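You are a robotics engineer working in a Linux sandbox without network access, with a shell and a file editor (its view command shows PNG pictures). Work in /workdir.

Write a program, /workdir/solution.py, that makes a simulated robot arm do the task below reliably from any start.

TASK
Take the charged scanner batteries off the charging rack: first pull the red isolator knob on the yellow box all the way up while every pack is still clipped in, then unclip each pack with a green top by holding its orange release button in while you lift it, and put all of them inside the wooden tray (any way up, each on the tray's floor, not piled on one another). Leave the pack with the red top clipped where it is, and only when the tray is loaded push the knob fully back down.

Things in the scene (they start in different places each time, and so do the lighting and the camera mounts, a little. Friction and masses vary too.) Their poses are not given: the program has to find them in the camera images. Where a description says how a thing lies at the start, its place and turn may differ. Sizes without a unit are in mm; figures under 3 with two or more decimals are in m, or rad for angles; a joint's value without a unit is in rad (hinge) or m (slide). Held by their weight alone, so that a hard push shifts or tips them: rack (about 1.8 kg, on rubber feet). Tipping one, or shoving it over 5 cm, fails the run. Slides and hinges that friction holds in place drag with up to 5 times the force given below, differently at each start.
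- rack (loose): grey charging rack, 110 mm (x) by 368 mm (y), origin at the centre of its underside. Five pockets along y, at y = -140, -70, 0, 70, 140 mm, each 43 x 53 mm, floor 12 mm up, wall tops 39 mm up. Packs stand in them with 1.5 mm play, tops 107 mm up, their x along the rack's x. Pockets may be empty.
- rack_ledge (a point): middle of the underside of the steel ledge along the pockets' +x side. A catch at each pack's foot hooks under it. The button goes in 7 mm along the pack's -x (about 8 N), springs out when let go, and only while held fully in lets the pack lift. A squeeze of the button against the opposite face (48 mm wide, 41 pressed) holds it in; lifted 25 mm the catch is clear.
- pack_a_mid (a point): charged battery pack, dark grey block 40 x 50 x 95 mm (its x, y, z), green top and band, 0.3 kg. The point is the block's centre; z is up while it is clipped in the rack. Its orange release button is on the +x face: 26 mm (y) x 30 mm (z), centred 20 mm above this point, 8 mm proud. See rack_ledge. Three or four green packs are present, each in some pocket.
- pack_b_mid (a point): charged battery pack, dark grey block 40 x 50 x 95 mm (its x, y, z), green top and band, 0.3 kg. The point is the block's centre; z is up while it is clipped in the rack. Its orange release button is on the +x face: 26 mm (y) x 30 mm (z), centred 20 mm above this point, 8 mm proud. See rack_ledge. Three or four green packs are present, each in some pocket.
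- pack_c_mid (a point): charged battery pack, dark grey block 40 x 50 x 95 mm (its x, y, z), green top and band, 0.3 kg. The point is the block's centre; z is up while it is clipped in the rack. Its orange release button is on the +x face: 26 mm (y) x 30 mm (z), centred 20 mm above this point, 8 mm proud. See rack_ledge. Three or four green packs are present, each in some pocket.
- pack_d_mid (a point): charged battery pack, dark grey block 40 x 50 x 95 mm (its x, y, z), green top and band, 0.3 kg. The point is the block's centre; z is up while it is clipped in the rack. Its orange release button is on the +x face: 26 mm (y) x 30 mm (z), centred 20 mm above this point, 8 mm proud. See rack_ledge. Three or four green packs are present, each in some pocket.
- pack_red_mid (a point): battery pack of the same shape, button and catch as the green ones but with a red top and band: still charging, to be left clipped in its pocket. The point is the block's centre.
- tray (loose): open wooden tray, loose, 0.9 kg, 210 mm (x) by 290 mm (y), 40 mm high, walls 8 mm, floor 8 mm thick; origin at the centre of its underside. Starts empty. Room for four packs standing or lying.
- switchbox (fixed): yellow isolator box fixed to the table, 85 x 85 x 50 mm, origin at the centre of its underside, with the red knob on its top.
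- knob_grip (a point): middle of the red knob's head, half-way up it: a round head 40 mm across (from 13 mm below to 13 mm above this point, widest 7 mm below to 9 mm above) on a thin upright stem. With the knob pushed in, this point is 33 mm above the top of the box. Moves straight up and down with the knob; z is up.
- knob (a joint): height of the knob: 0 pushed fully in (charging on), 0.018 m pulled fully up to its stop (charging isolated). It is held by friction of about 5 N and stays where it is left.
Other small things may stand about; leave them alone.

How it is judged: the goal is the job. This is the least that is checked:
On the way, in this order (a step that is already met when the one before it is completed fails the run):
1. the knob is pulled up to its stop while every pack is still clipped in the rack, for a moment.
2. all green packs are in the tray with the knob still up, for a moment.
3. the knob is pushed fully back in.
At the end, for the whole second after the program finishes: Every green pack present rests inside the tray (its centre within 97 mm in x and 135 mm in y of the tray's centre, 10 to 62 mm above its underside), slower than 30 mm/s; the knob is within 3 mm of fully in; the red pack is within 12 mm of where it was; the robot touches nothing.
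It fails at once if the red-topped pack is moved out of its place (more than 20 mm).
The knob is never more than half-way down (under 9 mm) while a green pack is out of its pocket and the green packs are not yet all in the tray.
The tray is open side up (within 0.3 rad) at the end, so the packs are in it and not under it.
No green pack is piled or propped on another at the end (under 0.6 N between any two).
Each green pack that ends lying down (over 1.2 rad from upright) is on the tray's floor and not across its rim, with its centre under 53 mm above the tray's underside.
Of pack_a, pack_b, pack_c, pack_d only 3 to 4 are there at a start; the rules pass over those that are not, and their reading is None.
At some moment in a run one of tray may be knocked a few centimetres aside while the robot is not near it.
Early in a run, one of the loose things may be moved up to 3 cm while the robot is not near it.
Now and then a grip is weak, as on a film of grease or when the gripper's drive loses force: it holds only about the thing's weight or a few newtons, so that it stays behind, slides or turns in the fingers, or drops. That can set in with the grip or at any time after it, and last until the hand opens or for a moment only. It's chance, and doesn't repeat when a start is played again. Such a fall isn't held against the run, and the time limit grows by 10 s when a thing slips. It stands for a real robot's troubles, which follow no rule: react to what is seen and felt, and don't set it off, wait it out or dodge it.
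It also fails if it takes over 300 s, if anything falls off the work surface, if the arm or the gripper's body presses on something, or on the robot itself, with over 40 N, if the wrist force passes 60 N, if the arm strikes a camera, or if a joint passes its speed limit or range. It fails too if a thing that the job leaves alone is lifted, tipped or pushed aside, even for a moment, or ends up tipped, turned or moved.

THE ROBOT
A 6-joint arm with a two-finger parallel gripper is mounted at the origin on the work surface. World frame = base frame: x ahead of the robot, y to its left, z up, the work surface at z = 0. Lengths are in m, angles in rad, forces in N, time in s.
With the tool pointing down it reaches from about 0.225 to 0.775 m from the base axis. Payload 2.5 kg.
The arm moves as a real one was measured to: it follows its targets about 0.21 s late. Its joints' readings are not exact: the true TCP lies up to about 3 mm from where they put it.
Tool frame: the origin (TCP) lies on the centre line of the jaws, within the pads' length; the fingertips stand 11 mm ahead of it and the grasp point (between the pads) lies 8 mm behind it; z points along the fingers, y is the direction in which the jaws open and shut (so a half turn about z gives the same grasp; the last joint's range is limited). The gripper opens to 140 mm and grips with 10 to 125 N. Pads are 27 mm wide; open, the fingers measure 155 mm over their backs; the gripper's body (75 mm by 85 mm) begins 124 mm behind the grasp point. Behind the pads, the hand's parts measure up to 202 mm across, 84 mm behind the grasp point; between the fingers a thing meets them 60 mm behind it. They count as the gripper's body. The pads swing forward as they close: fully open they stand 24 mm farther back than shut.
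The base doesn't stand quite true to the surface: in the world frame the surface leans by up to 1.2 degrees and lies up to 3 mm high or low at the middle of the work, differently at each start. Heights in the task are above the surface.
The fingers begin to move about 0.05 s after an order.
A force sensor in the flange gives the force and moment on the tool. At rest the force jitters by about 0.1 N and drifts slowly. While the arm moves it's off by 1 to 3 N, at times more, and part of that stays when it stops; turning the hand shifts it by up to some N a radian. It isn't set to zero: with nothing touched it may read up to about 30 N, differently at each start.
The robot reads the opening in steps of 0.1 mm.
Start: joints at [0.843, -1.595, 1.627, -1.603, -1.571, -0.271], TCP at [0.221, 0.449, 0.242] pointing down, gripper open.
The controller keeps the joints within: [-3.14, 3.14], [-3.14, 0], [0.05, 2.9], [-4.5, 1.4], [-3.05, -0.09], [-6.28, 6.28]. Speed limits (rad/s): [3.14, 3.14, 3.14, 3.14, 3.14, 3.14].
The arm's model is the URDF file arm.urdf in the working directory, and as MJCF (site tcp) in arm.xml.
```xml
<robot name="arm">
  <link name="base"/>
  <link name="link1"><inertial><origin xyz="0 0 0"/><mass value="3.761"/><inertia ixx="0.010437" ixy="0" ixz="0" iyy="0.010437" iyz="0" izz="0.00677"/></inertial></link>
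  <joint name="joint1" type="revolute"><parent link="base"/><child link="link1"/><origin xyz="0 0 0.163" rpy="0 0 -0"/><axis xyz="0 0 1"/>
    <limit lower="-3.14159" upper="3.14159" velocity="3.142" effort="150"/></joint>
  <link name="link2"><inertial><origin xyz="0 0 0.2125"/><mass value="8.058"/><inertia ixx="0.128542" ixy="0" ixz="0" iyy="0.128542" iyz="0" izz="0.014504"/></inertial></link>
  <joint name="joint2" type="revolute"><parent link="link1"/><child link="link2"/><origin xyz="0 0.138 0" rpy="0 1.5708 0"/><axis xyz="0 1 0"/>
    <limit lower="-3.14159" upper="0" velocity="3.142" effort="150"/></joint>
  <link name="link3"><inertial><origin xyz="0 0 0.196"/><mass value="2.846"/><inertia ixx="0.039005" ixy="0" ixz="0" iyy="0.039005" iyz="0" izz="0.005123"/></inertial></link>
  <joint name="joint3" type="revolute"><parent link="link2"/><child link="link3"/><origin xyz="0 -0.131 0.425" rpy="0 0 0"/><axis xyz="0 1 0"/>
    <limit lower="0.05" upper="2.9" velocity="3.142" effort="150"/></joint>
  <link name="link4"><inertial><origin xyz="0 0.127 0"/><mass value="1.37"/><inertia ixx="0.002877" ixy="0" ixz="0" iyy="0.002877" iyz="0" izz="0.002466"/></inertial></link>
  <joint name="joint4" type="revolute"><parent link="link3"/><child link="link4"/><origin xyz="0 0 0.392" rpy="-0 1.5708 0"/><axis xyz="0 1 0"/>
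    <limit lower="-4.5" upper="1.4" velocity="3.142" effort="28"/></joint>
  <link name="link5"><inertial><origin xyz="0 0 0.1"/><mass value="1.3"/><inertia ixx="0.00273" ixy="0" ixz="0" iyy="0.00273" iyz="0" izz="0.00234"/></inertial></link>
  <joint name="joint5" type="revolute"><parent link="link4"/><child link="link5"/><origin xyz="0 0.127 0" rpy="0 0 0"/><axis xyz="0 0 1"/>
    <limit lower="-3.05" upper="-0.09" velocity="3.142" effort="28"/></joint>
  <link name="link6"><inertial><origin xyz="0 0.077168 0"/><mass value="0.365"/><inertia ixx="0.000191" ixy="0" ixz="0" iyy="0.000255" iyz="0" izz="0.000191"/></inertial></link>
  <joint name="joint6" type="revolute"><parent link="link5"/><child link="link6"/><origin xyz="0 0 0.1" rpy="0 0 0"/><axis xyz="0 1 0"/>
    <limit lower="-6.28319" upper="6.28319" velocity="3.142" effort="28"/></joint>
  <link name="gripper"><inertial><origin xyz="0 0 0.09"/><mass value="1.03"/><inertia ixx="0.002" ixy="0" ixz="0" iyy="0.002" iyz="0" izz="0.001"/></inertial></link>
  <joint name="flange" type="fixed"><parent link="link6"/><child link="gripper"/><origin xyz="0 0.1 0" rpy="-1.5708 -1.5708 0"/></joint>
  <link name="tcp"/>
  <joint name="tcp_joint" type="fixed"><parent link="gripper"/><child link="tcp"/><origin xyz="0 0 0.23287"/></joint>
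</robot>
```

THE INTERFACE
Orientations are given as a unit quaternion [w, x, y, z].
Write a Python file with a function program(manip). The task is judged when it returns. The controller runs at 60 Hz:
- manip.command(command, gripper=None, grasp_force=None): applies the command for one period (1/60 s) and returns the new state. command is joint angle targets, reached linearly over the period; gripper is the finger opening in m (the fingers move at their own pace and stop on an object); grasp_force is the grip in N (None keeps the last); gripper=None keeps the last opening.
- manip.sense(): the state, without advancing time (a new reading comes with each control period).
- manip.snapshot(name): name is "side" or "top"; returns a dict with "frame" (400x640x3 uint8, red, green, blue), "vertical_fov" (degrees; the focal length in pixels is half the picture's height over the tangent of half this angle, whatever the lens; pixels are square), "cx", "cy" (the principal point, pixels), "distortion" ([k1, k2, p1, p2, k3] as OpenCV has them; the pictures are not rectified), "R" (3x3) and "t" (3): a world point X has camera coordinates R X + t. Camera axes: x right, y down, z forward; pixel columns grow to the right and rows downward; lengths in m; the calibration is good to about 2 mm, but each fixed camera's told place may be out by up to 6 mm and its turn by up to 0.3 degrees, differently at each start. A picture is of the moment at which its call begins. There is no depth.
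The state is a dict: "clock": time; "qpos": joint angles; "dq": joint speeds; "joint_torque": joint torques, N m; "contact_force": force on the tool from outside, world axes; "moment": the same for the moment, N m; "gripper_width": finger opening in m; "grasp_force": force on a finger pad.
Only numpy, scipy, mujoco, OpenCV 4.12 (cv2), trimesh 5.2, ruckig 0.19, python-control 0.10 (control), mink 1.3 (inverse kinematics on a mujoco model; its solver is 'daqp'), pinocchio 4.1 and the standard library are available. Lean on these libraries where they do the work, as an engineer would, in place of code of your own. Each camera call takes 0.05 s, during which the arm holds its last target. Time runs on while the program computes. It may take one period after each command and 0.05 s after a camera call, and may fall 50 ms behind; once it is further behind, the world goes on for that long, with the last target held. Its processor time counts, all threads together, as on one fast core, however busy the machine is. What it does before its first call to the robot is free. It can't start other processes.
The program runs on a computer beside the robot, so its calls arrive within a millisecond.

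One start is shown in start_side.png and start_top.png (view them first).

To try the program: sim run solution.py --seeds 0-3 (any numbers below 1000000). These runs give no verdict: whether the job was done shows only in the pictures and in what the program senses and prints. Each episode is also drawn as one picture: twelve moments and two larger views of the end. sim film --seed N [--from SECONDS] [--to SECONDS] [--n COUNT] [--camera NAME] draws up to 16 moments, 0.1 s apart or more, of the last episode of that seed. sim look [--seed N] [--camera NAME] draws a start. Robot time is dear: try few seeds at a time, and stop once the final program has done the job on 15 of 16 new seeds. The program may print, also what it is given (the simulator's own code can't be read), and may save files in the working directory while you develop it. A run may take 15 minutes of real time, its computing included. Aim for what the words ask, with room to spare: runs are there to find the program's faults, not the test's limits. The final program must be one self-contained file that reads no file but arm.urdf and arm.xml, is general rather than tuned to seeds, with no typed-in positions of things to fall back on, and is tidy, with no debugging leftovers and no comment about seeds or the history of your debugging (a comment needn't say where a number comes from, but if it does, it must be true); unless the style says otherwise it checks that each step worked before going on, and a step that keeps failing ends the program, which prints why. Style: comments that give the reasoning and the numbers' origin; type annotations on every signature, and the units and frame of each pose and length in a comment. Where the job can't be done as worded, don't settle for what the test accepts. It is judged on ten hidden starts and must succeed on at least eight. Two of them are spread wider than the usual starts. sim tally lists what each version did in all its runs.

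```bash
cd /workdir; ls -la; cat arm.xml; sim --help; nproc
```

View /workdir/start_side.png

View /workdir/start_top.png

```text
total 708
drwxr-xr-x  3 agent agent   4096 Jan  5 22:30 .
drwxr-xr-x 23 root  root    4096 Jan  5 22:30 ..
-rw-r--r--  1 agent agent   2854 Jan  1  1970 arm.urdf
-rw-r--r--  1 agent agent   1910 Jan  1  1970 arm.xml
drwxr-xr-x  2 agent agent   4096 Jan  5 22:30 pics
-rw-r--r--  1 agent agent 324454 Jan  1  1970 start_side.png
-rw-r--r--  1 agent agent 375327 Jan  1  1970 start_top.png
<mujoco model="arm">
  <compiler angle="radian" eulerseq="XYZ"/>
  <worldbody>
    <body name="link1" pos="0 0 0.163" euler="0 0 -0">
      <joint name="joint1" axis="0 0 1" range="-3.14159 3.14159" armature="2.92"/>
      <inertial pos="0 0 0" mass="3.761" fullinertia="0.010437 0.010437 0.00677 0 0 0"/>
      <body name="link2" pos="0 0.138 0" euler="0 1.5708 0">
        <joint name="joint2" axis="0 1 0" range="-3.14159 0" armature="2.93"/>
        <inertial pos="0 0 0.2125" mass="8.058" fullinertia="0.128542 0.128542 0.014504 0 0 0"/>
        <body name="link3" pos="0 -0.131 0.425" euler="0 0 0">
          <joint name="joint3" axis="0 1 0" range="0.05 2.9" armature="2.59"/>
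          <inertial pos="0 0 0.196" mass="2.846" fullinertia="0.039005 0.039005 0.005123 0 0 0"/>
          <body name="link4" pos="0 0 0.392" euler="-0 1.5708 0">
            <joint name="joint4" axis="0 1 0" range="-4.5 1.4" armature="0.304"/>
            <inertial pos="0 0.127 0" mass="1.37" fullinertia="0.002877 0.002877 0.002466 0 0 0"/>
            <body name="link5" pos="0 0.127 0" euler="0 0 0">
              <joint name="joint5" axis="0 0 1" range="-3.05 -0.09" armature="0.299"/>
              <inertial pos="0 0 0.1" mass="1.3" fullinertia="0.00273 0.00273 0.00234 0 0 0"/>
              <body name="link6" pos="0 0 0.1" euler="0 0 0">
                <joint name="joint6" axis="0 1 0" range="-6.28319 6.28319" armature="0.292"/>
                <inertial pos="0 0.077168 0" mass="0.365" fullinertia="0.000191 0.000255 0.000191 0 0 0"/>
                <body name="gripper" pos="0 0.1 0" euler="-1.5708 -1.5708 0">
                  <inertial pos="0 0 0.090" mass="1.03" diaginertia="0.002 0.002 0.001"/>
                  <site name="tcp" pos="0 0 0.23287"/>
                </body>
              </body>
            </body>
          </body>
        </body>
      </body>
    </body>
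  </worldbody>
</mujoco>usage: sim [-h] {run,look,film,tally} ...

positional arguments:
  {run,look,film,tally}

options:
  -h, --help            show this help message and exit
4
```

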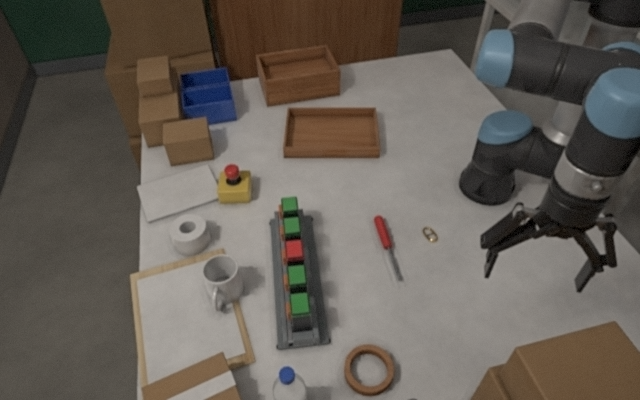

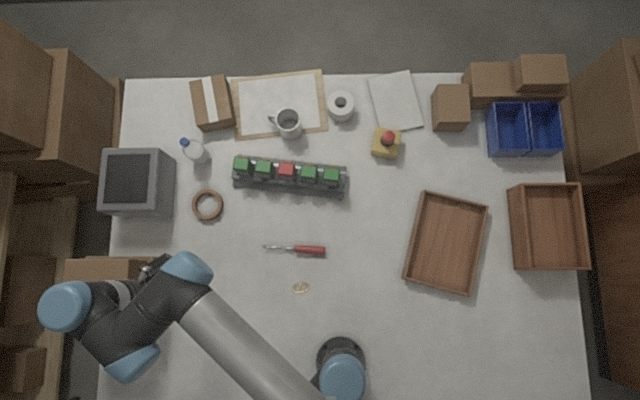

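```bash
cd /workdir; for c in run look film tally; do sim $c --help; done; for s in 1 2 3; do sim look --seed $s; done; ls pics
```

```text
usage: sim run [-h] [--seeds SEEDS] [--film] program

positional arguments:
  program

options:
  -h, --help     show this help message and exit
  --seeds SEEDS
  --film
usage: sim look [-h] [--seed SEED] [--camera CAMERA]

options:
  -h, --help       show this help message and exit
  --seed SEED
  --camera CAMERA
usage: sim film [-h] [--seed SEED] [--from START] [--to STOP] [--n N]
                [--camera CAMERA]

options:
  -h, --help       show this help message and exit
  --seed SEED
  --from START
  --to STOP
  --n N
  --camera CAMERA
usage: sim tally [-h] [program]

positional arguments:
  program

options:
  -h, --help  show this help message and exit
picture: /workdir/pics/look_1.png
picture: /workdir/pics/look_2.png
picture: /workdir/pics/look_3.png
look_1.png
look_2.png
look_3.png
```

View /workdir/pics/look_1.png

View /workdir/pics/look_2.png

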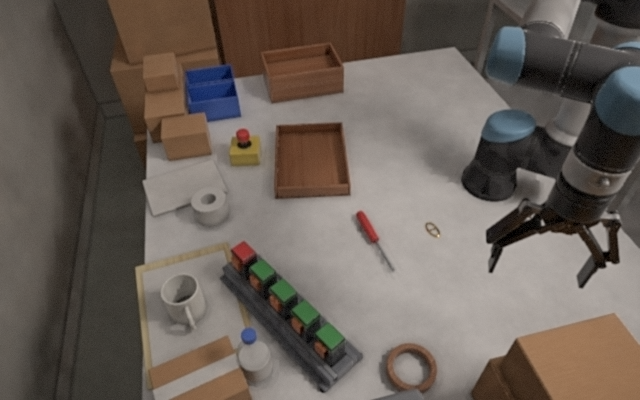

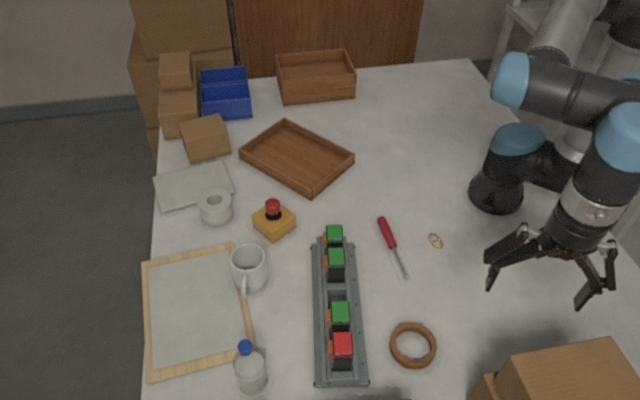

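```bash
cd /workdir; mkdir -p looks data; for s in $(seq 0 15); do for c in top side; do f=$(sim look --seed $s --camera $c | awk '{print $2}'); cp $f looks/${c}_$s.png; done; done
python3 -c "
import cv2,numpy as np
for c in ['top','side']:
  im=[cv2.imread(f'looks/{c}_{s}.png') for s in range(12)]
  cv2.imwrite(f'sheet_{c}.png',np.vstack([np.hstack(im[i*3:i*3+3]) for i in range(4)]))
"
cat > grab.py <<'E'
import pickle,time,numpy as np
def program(manip):
    d={c:[manip.snapshot(c) for _ in range(6)] for c in ('top','side')}
    d['s']=manip.sense()
    for c in ('top','side'):
        print({k:v for k,v in d[c][0].items() if k!='frame'})
    print(d['s'])
    pickle.dump(d,open(f'/workdir/data/g_{int(d["top"][0]["frame"].sum())}.pkl','wb'))
E
time sim run grab.py --seeds 0-3; ls data
```

View /workdir/sheet_top.png

View /workdir/sheet_side.png

```text
seed 0: ran (1.9 s)
  peaks (forces smoothed over 0.04 s; joint_speed as a share of its limit): {'wrist_N': 0.02, 'joint_speed': 0.0}
  printed:
    {'vertical_fov': 55.94315477314924, 'cx': 325.0583089081588, 'cy': 202.02667924310907, 'distortion': array([-0.0178594,  0.       ,  0.       ,  0.       ,  0.       ]), 'R': array([[-0.0250338 , -0.99959787, -0.0133194 ],
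           [-0.9766693 ,  0.02729784, -0.21300684],
           [ 0.21328478,  0.00767627, -0.97695992]]), 't': array([0.03386673, 0.5070356 , 1.11395376])}
    {'vertical_fov': 46.88384305586332, 'cx': 319.4456578000789, 'cy': 204.876308814938, 'distortion': array([-0.00540958,  0.        ,  0.        ,  0.        ,  0.        ]), 'R': array([[-0.97844682,  0.20566357,  0.01855553],
           [ 0.13741605,  0.71555288, -0.68490941],
           [-0.15413838, -0.66759761, -0.72839192]]), 't': array([ 0.48626225, -0.03051261,  1.29010459])}
    {'clock': 0.6, 'qpos': array([ 0.842712, -1.594488,  1.627212, -1.603524, -1.570776, -0.271308]), 'dq': array([-0.00204647,  0.00241201,  0.00159371, -0.00061712, -0.00125336,
           -0.00070569]), 'joint_torque': array([-4.36139396e-02, -2.30720657e+01, -2.36813330e+01, -2.63596364e+00,
           -2.53191725e-02, -1.54219341e-02]), 'contact_force': array([  4.46348315,   8.18529122, -13.95248155]), 'moment': array([ 0.19602634, -0.25256288, -0.09527191]), 'grasp_force': 0.0, 'gripper_width': 0.139995}
seed 1: ran (1.9 s)
  peaks (forces smoothed over 0.04 s; joint_speed as a share of its limit): {'wrist_N': 0.03, 'joint_speed': 0.0}
  printed:
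    {'vertical_fov': 55.94315477314924, 'cx': 325.0583089081588, 'cy': 202.02667924310907, 'distortion': array([-0.0178594,  0.       ,  0.       ,  0.       ,  0.       ]), 'R': array([[-0.03998599, -0.99917765, -0.00671827],
           [-0.97811964,  0.04051533, -0.20405998],
           [ 0.20416437, -0.00158827, -0.97893533]]), 't': array([0.05492737, 0.50158392, 1.1411007 ])}
    {'vertical_fov': 46.88384305586332, 'cx': 319.4456578000789, 'cy': 204.876308814938, 'distortion': array([-0.00540958,  0.        ,  0.        ,  0.        ,  0.        ]), 'R': array([[-9.70679275e-01,  2.40377211e-01,  7.36176371e-04],
           [ 1.72970537e-01,  7.00601146e-01, -6.92271065e-01],
           [-1.66921954e-01, -6.71845839e-01, -7.21637188e-01]]), 't': array([ 0.47742259, -0.05647472,  1.31584155])}
    {'clock': 0.6, 'qpos': array([ 0.842724, -1.594512,  1.627188, -1.603536, -1.570776, -0.27132 ]), 'dq': array([-0.00031339,  0.00015249,  0.00100967,  0.00074704,  0.00059749,
           -0.00022699]), 'joint_torque': array([-4.73166182e-01, -2.22167374e+01, -2.37539899e+01, -2.68007292e+00,
           -2.77810842e-02,  1.81864402e-03]), 'contact_force': array([ 1.16925509, -8.27377762, -3.53383044]), 'moment': array([-0.0905729 ,  0.02597931, -0.11255959]), 'grasp_force': 0.0, 'gripper_width': 0.139995}
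seed 2: ran (1.9 s)
  peaks (forces smoothed over 0.04 s; joint_speed as a share of its limit): {'wrist_N': 0.02, 'joint_speed': 0.0}
  printed:
    {'vertical_fov': 55.94315477314924, 'cx': 325.0583089081588, 'cy': 202.02667924310907, 'distortion': array([-0.0178594,  0.       ,  0.       ,  0.       ,  0.       ]), 'R': array([[-0.10399793, -0.99451151, -0.01145807],
           [-0.97006003,  0.10396975, -0.21948539],
           [ 0.21947204, -0.01171101, -0.9755485 ]]), 't': array([0.07400872, 0.50373119, 1.13782951])}
    {'vertical_fov': 46.88384305586332, 'cx': 319.4456578000789, 'cy': 204.876308814938, 'distortion': array([-0.00540958,  0.        ,  0.        ,  0.        ,  0.        ]), 'R': array([[-0.98126327,  0.19265166,  0.00278092],
           [ 0.14040946,  0.72490453, -0.67438757],
           [-0.13193778, -0.66136129, -0.73837231]]), 't': array([ 0.5025495 , -0.0338711 ,  1.31564746])}
    {'clock': 0.6, 'qpos': array([ 0.842688, -1.594524,  1.627212, -1.603548, -1.570764, -0.271296]), 'dq': array([ 0.00083353,  0.00190814, -0.00307917, -0.00132454, -0.00176375,
           -0.00171954]), 'joint_torque': array([ 4.60450633e-02, -2.32657734e+01, -2.37050679e+01, -2.60906559e+00,
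           -2.31570058e-02, -2.15308566e-03]), 'contact_force': array([ -0.25264786,  -3.07433078, -12.34057536]), 'moment': array([ 0.12324681,  0.15279073, -0.03428498]), 'grasp_force': 0.0, 'gripper_width': 0.139995}
seed 3: ran (1.9 s)
  peaks (forces smoothed over 0.04 s; joint_speed as a share of its limit): {'wrist_N': 0.02, 'joint_speed': 0.0}
  printed:
    {'vertical_fov': 55.94315477314924, 'cx': 325.0583089081588, 'cy': 202.02667924310907, 'distortion': array([-0.0178594,  0.       ,  0.       ,  0.       ,  0.       ]), 'R': array([[ 0.02318835, -0.99966823, -0.01121258],
           [-0.97815592, -0.02036901, -0.20687216],
           [ 0.20657514,  0.01576468, -0.97830373]]), 't': array([0.03652301, 0.48734639, 1.13771457])}
    {'vertical_fov': 46.88384305586332, 'cx': 319.4456578000789, 'cy': 204.876308814938, 'distortion': array([-0.00540958,  0.        ,  0.        ,  0.        ,  0.        ]), 'R': array([[-0.97912421,  0.202853  , -0.01290112],
           [ 0.15267995,  0.69208282, -0.70548579],
           [-0.13418126, -0.69272796, -0.70860664]]), 't': array([ 0.47377642, -0.02135923,  1.28934537])}
    {'clock': 0.6, 'qpos': array([ 0.842712, -1.594488,  1.627212, -1.603512, -1.5708  , -0.271308]), 'dq': array([ 0.0005137 , -0.0015899 , -0.00053621, -0.00056268, -0.00064419,
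           -0.00106659]), 'joint_torque': array([ 5.21155186e-01, -2.34807834e+01, -2.36674877e+01, -2.61439869e+00,
            4.39017825e-03,  5.77006574e-03]), 'contact_force': array([3.93712845, 0.27364724, 0.52927834]), 'moment': array([ 0.00743314, -0.05491925, -0.01500254]), 'grasp_force': 0.0, 'gripper_width': 0.139995}
4 run
g_75192789.pkl
g_77055045.pkl
g_82473823.pkl
g_82819111.pkl

real	0m5.509s
user	0m0.028s
sys	0m0.004s
```

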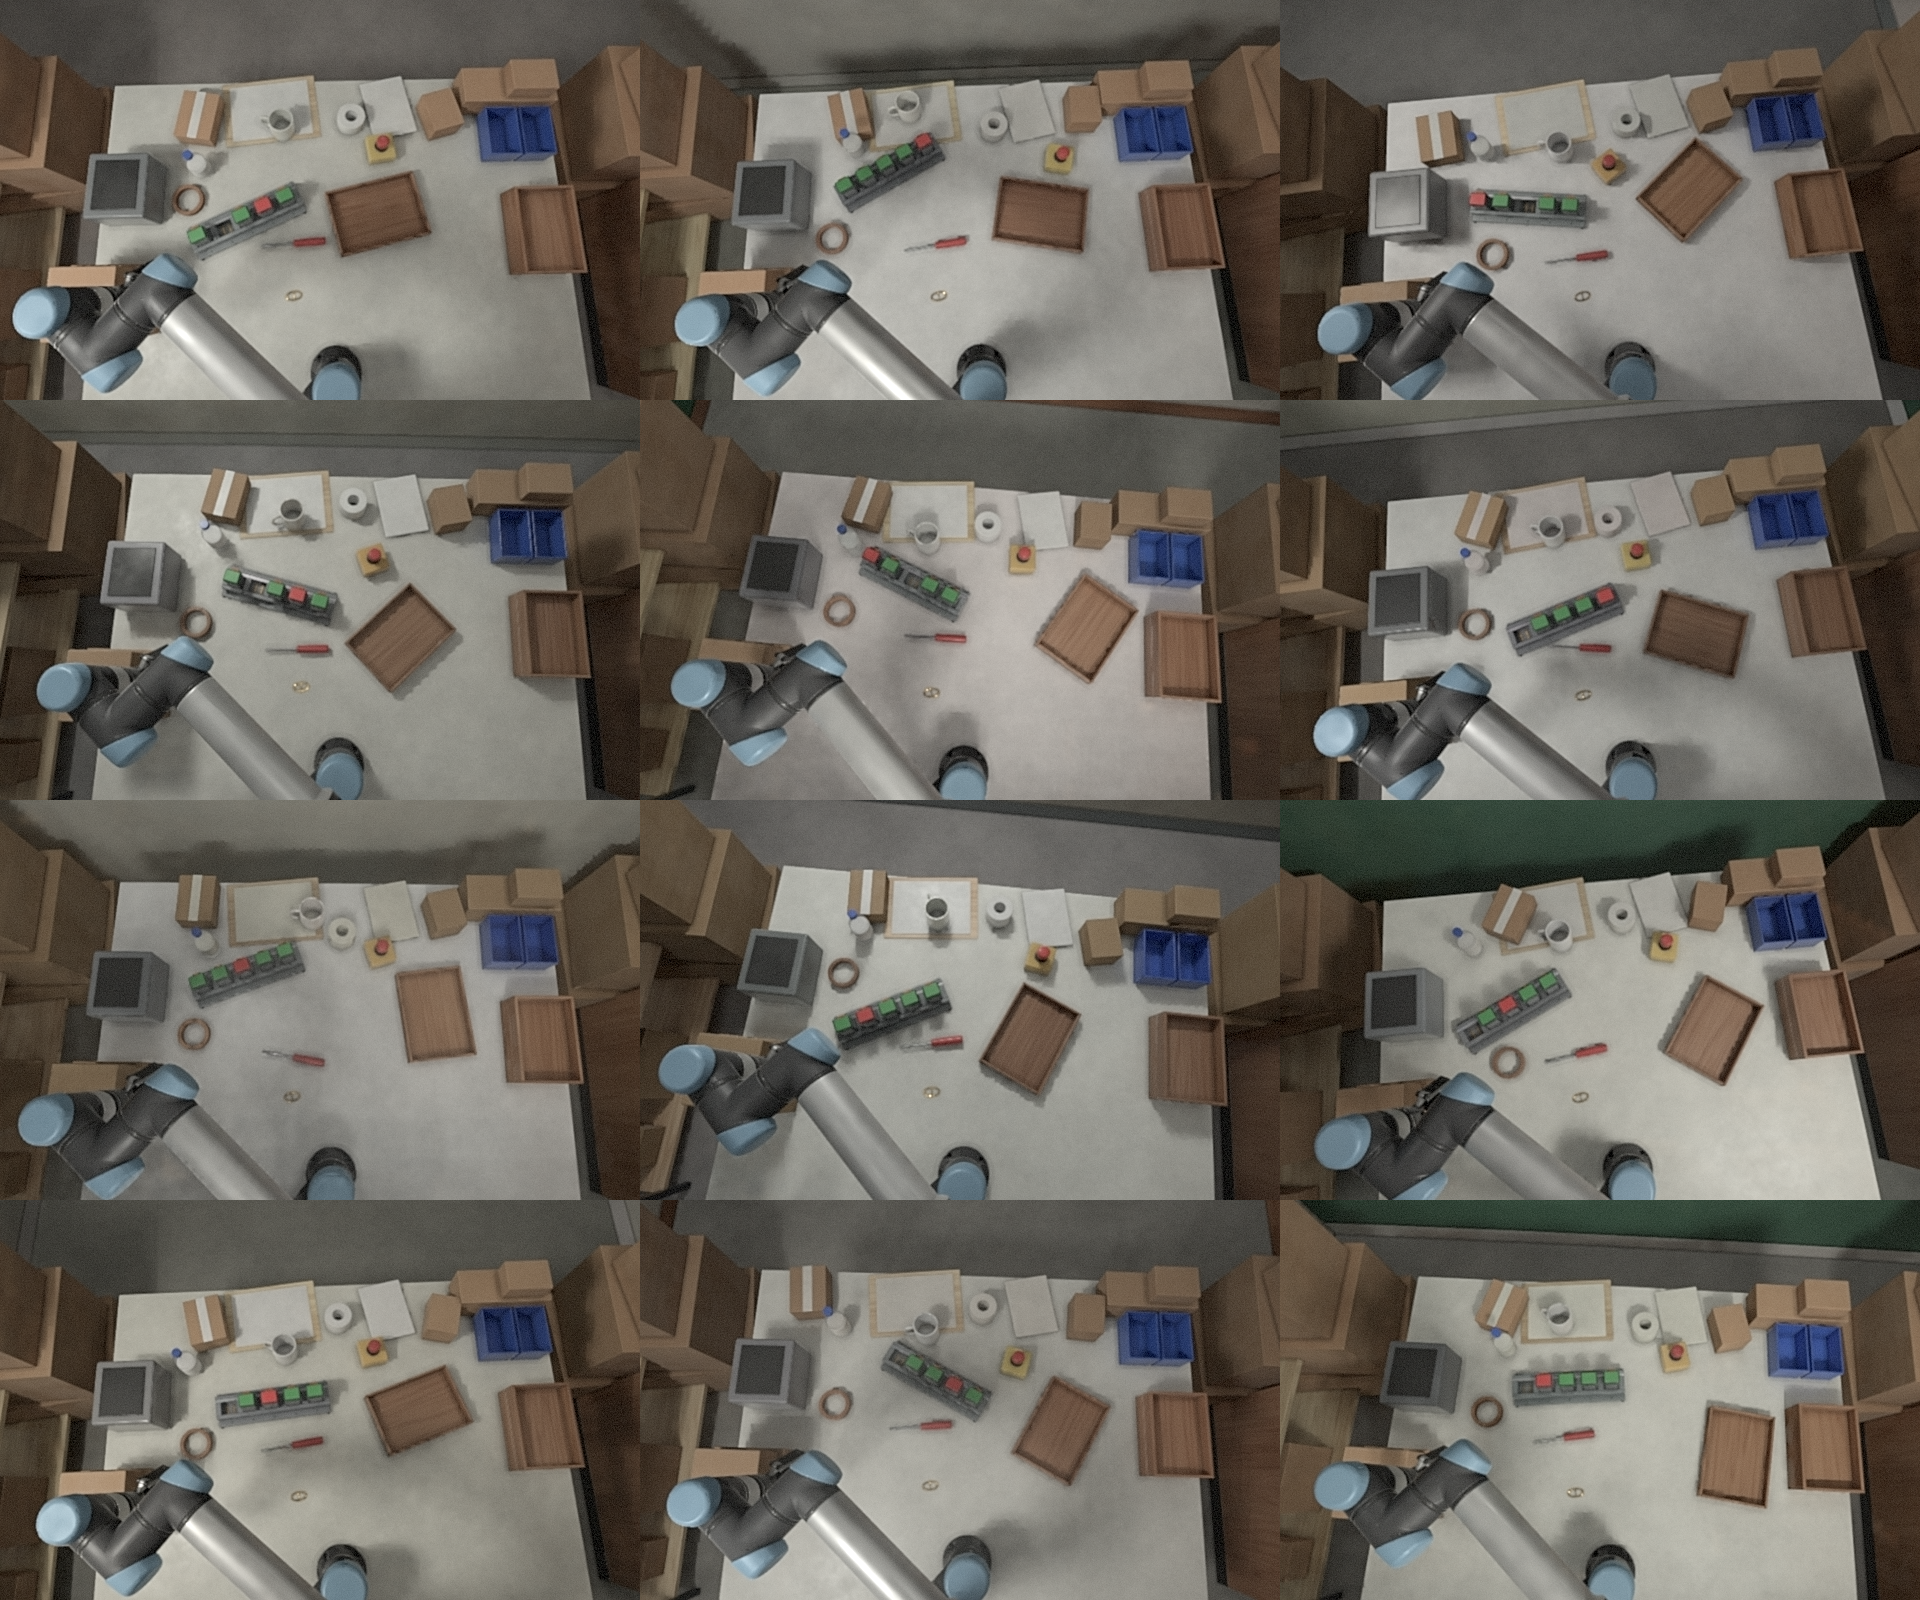

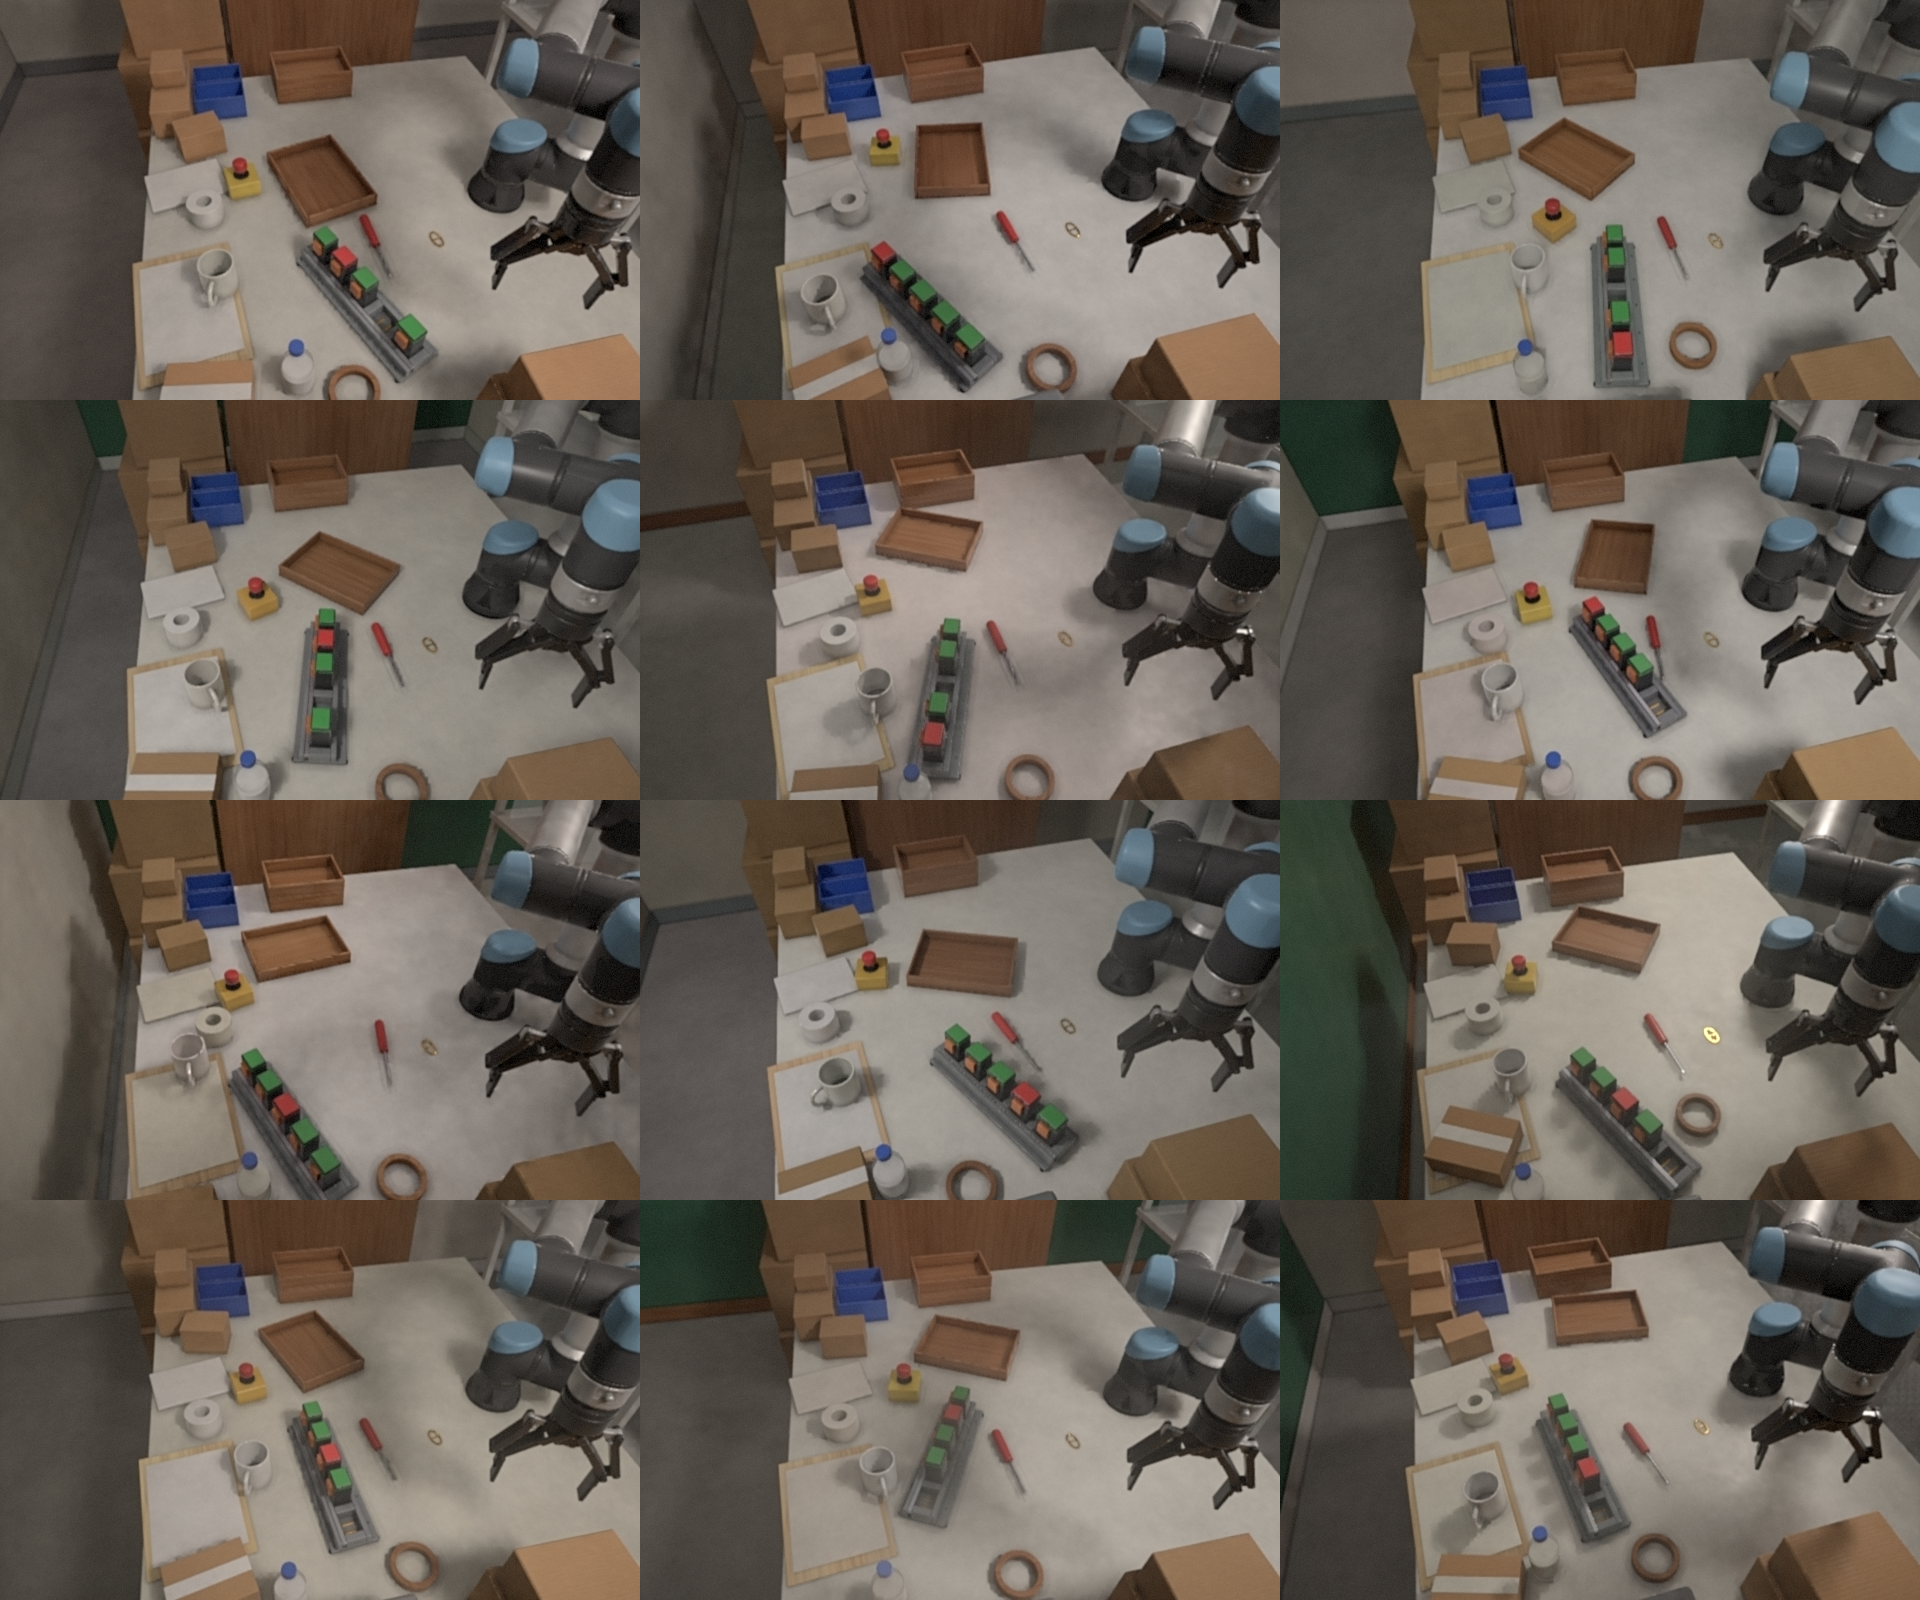

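```bash
cd /workdir; python3 -c "
import cv2,numpy as np,pickle,glob
for f in sorted(glob.glob('data/g_*')):
  d=pickle.load(open(f,'rb'))
  for c in ['top','side']:
    s=d[c][0]; print(f,c,-s['R'].T@s['t'], s['t'], np.std([x['frame'].astype(float) for x in d[c]],axis=0).mean())
  if abs(d['top'][0]['t'][0]-0.0549)<1e-3:
    t=np.mean([x['frame'] for x in d['top']],axis=0).astype('uint8')[...,::-1]
    s=np.mean([x['frame'] for x in d['side']],axis=0).astype('uint8')[...,::-1]
    cv2.imwrite('z1.png',cv2.resize(t[90:270,170:470],None,fx=5,fy=5,interpolation=cv2.INTER_CUBIC))
    cv2.imwrite('z2.png',cv2.resize(s[110:400,150:640],None,fx=3.5,fy=3.5,interpolation=cv2.INTER_CUBIC))
"
```

View /workdir/z1.png

View /workdir/z2.png

```text
data/g_75192789.pkl top [0.24662448 0.03455486 1.22141751] [0.07400872 0.50373119 1.13782951] 3.109732229460557
data/g_75192789.pkl side [0.6714728  0.79785462 0.94719785] [ 0.5025495  -0.0338711   1.31564746] 1.4779722783038785
data/g_77055045.pkl top [0.2408303  0.02850195 1.21425833] [0.03652301 0.48734639 1.13771457] 3.032447348702878
data/g_77055045.pkl side [0.64015308 0.81184097 0.9046823 ] [ 0.47377642 -0.02135923  1.28934537] 1.5046071975342314
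data/g_82473823.pkl top [0.2598333  0.03637274 1.21978602] [0.05492737 0.50158392 1.1411007 ] 2.811352896905403
data/g_82473823.pkl side [0.69283552 0.80884741 0.91011292] [ 0.47742259 -0.05647472  1.31584155] 1.5630291156225622
data/g_82819111.pkl top [0.25846453 0.01146112 1.19674131] [0.03386673 0.5070356  1.11395376] 2.8111189098839096
data/g_82819111.pkl side [0.6788293  0.7830977  0.90978053] [ 0.48626225 -0.03051261  1.29010459] 1.5026812400054341
```

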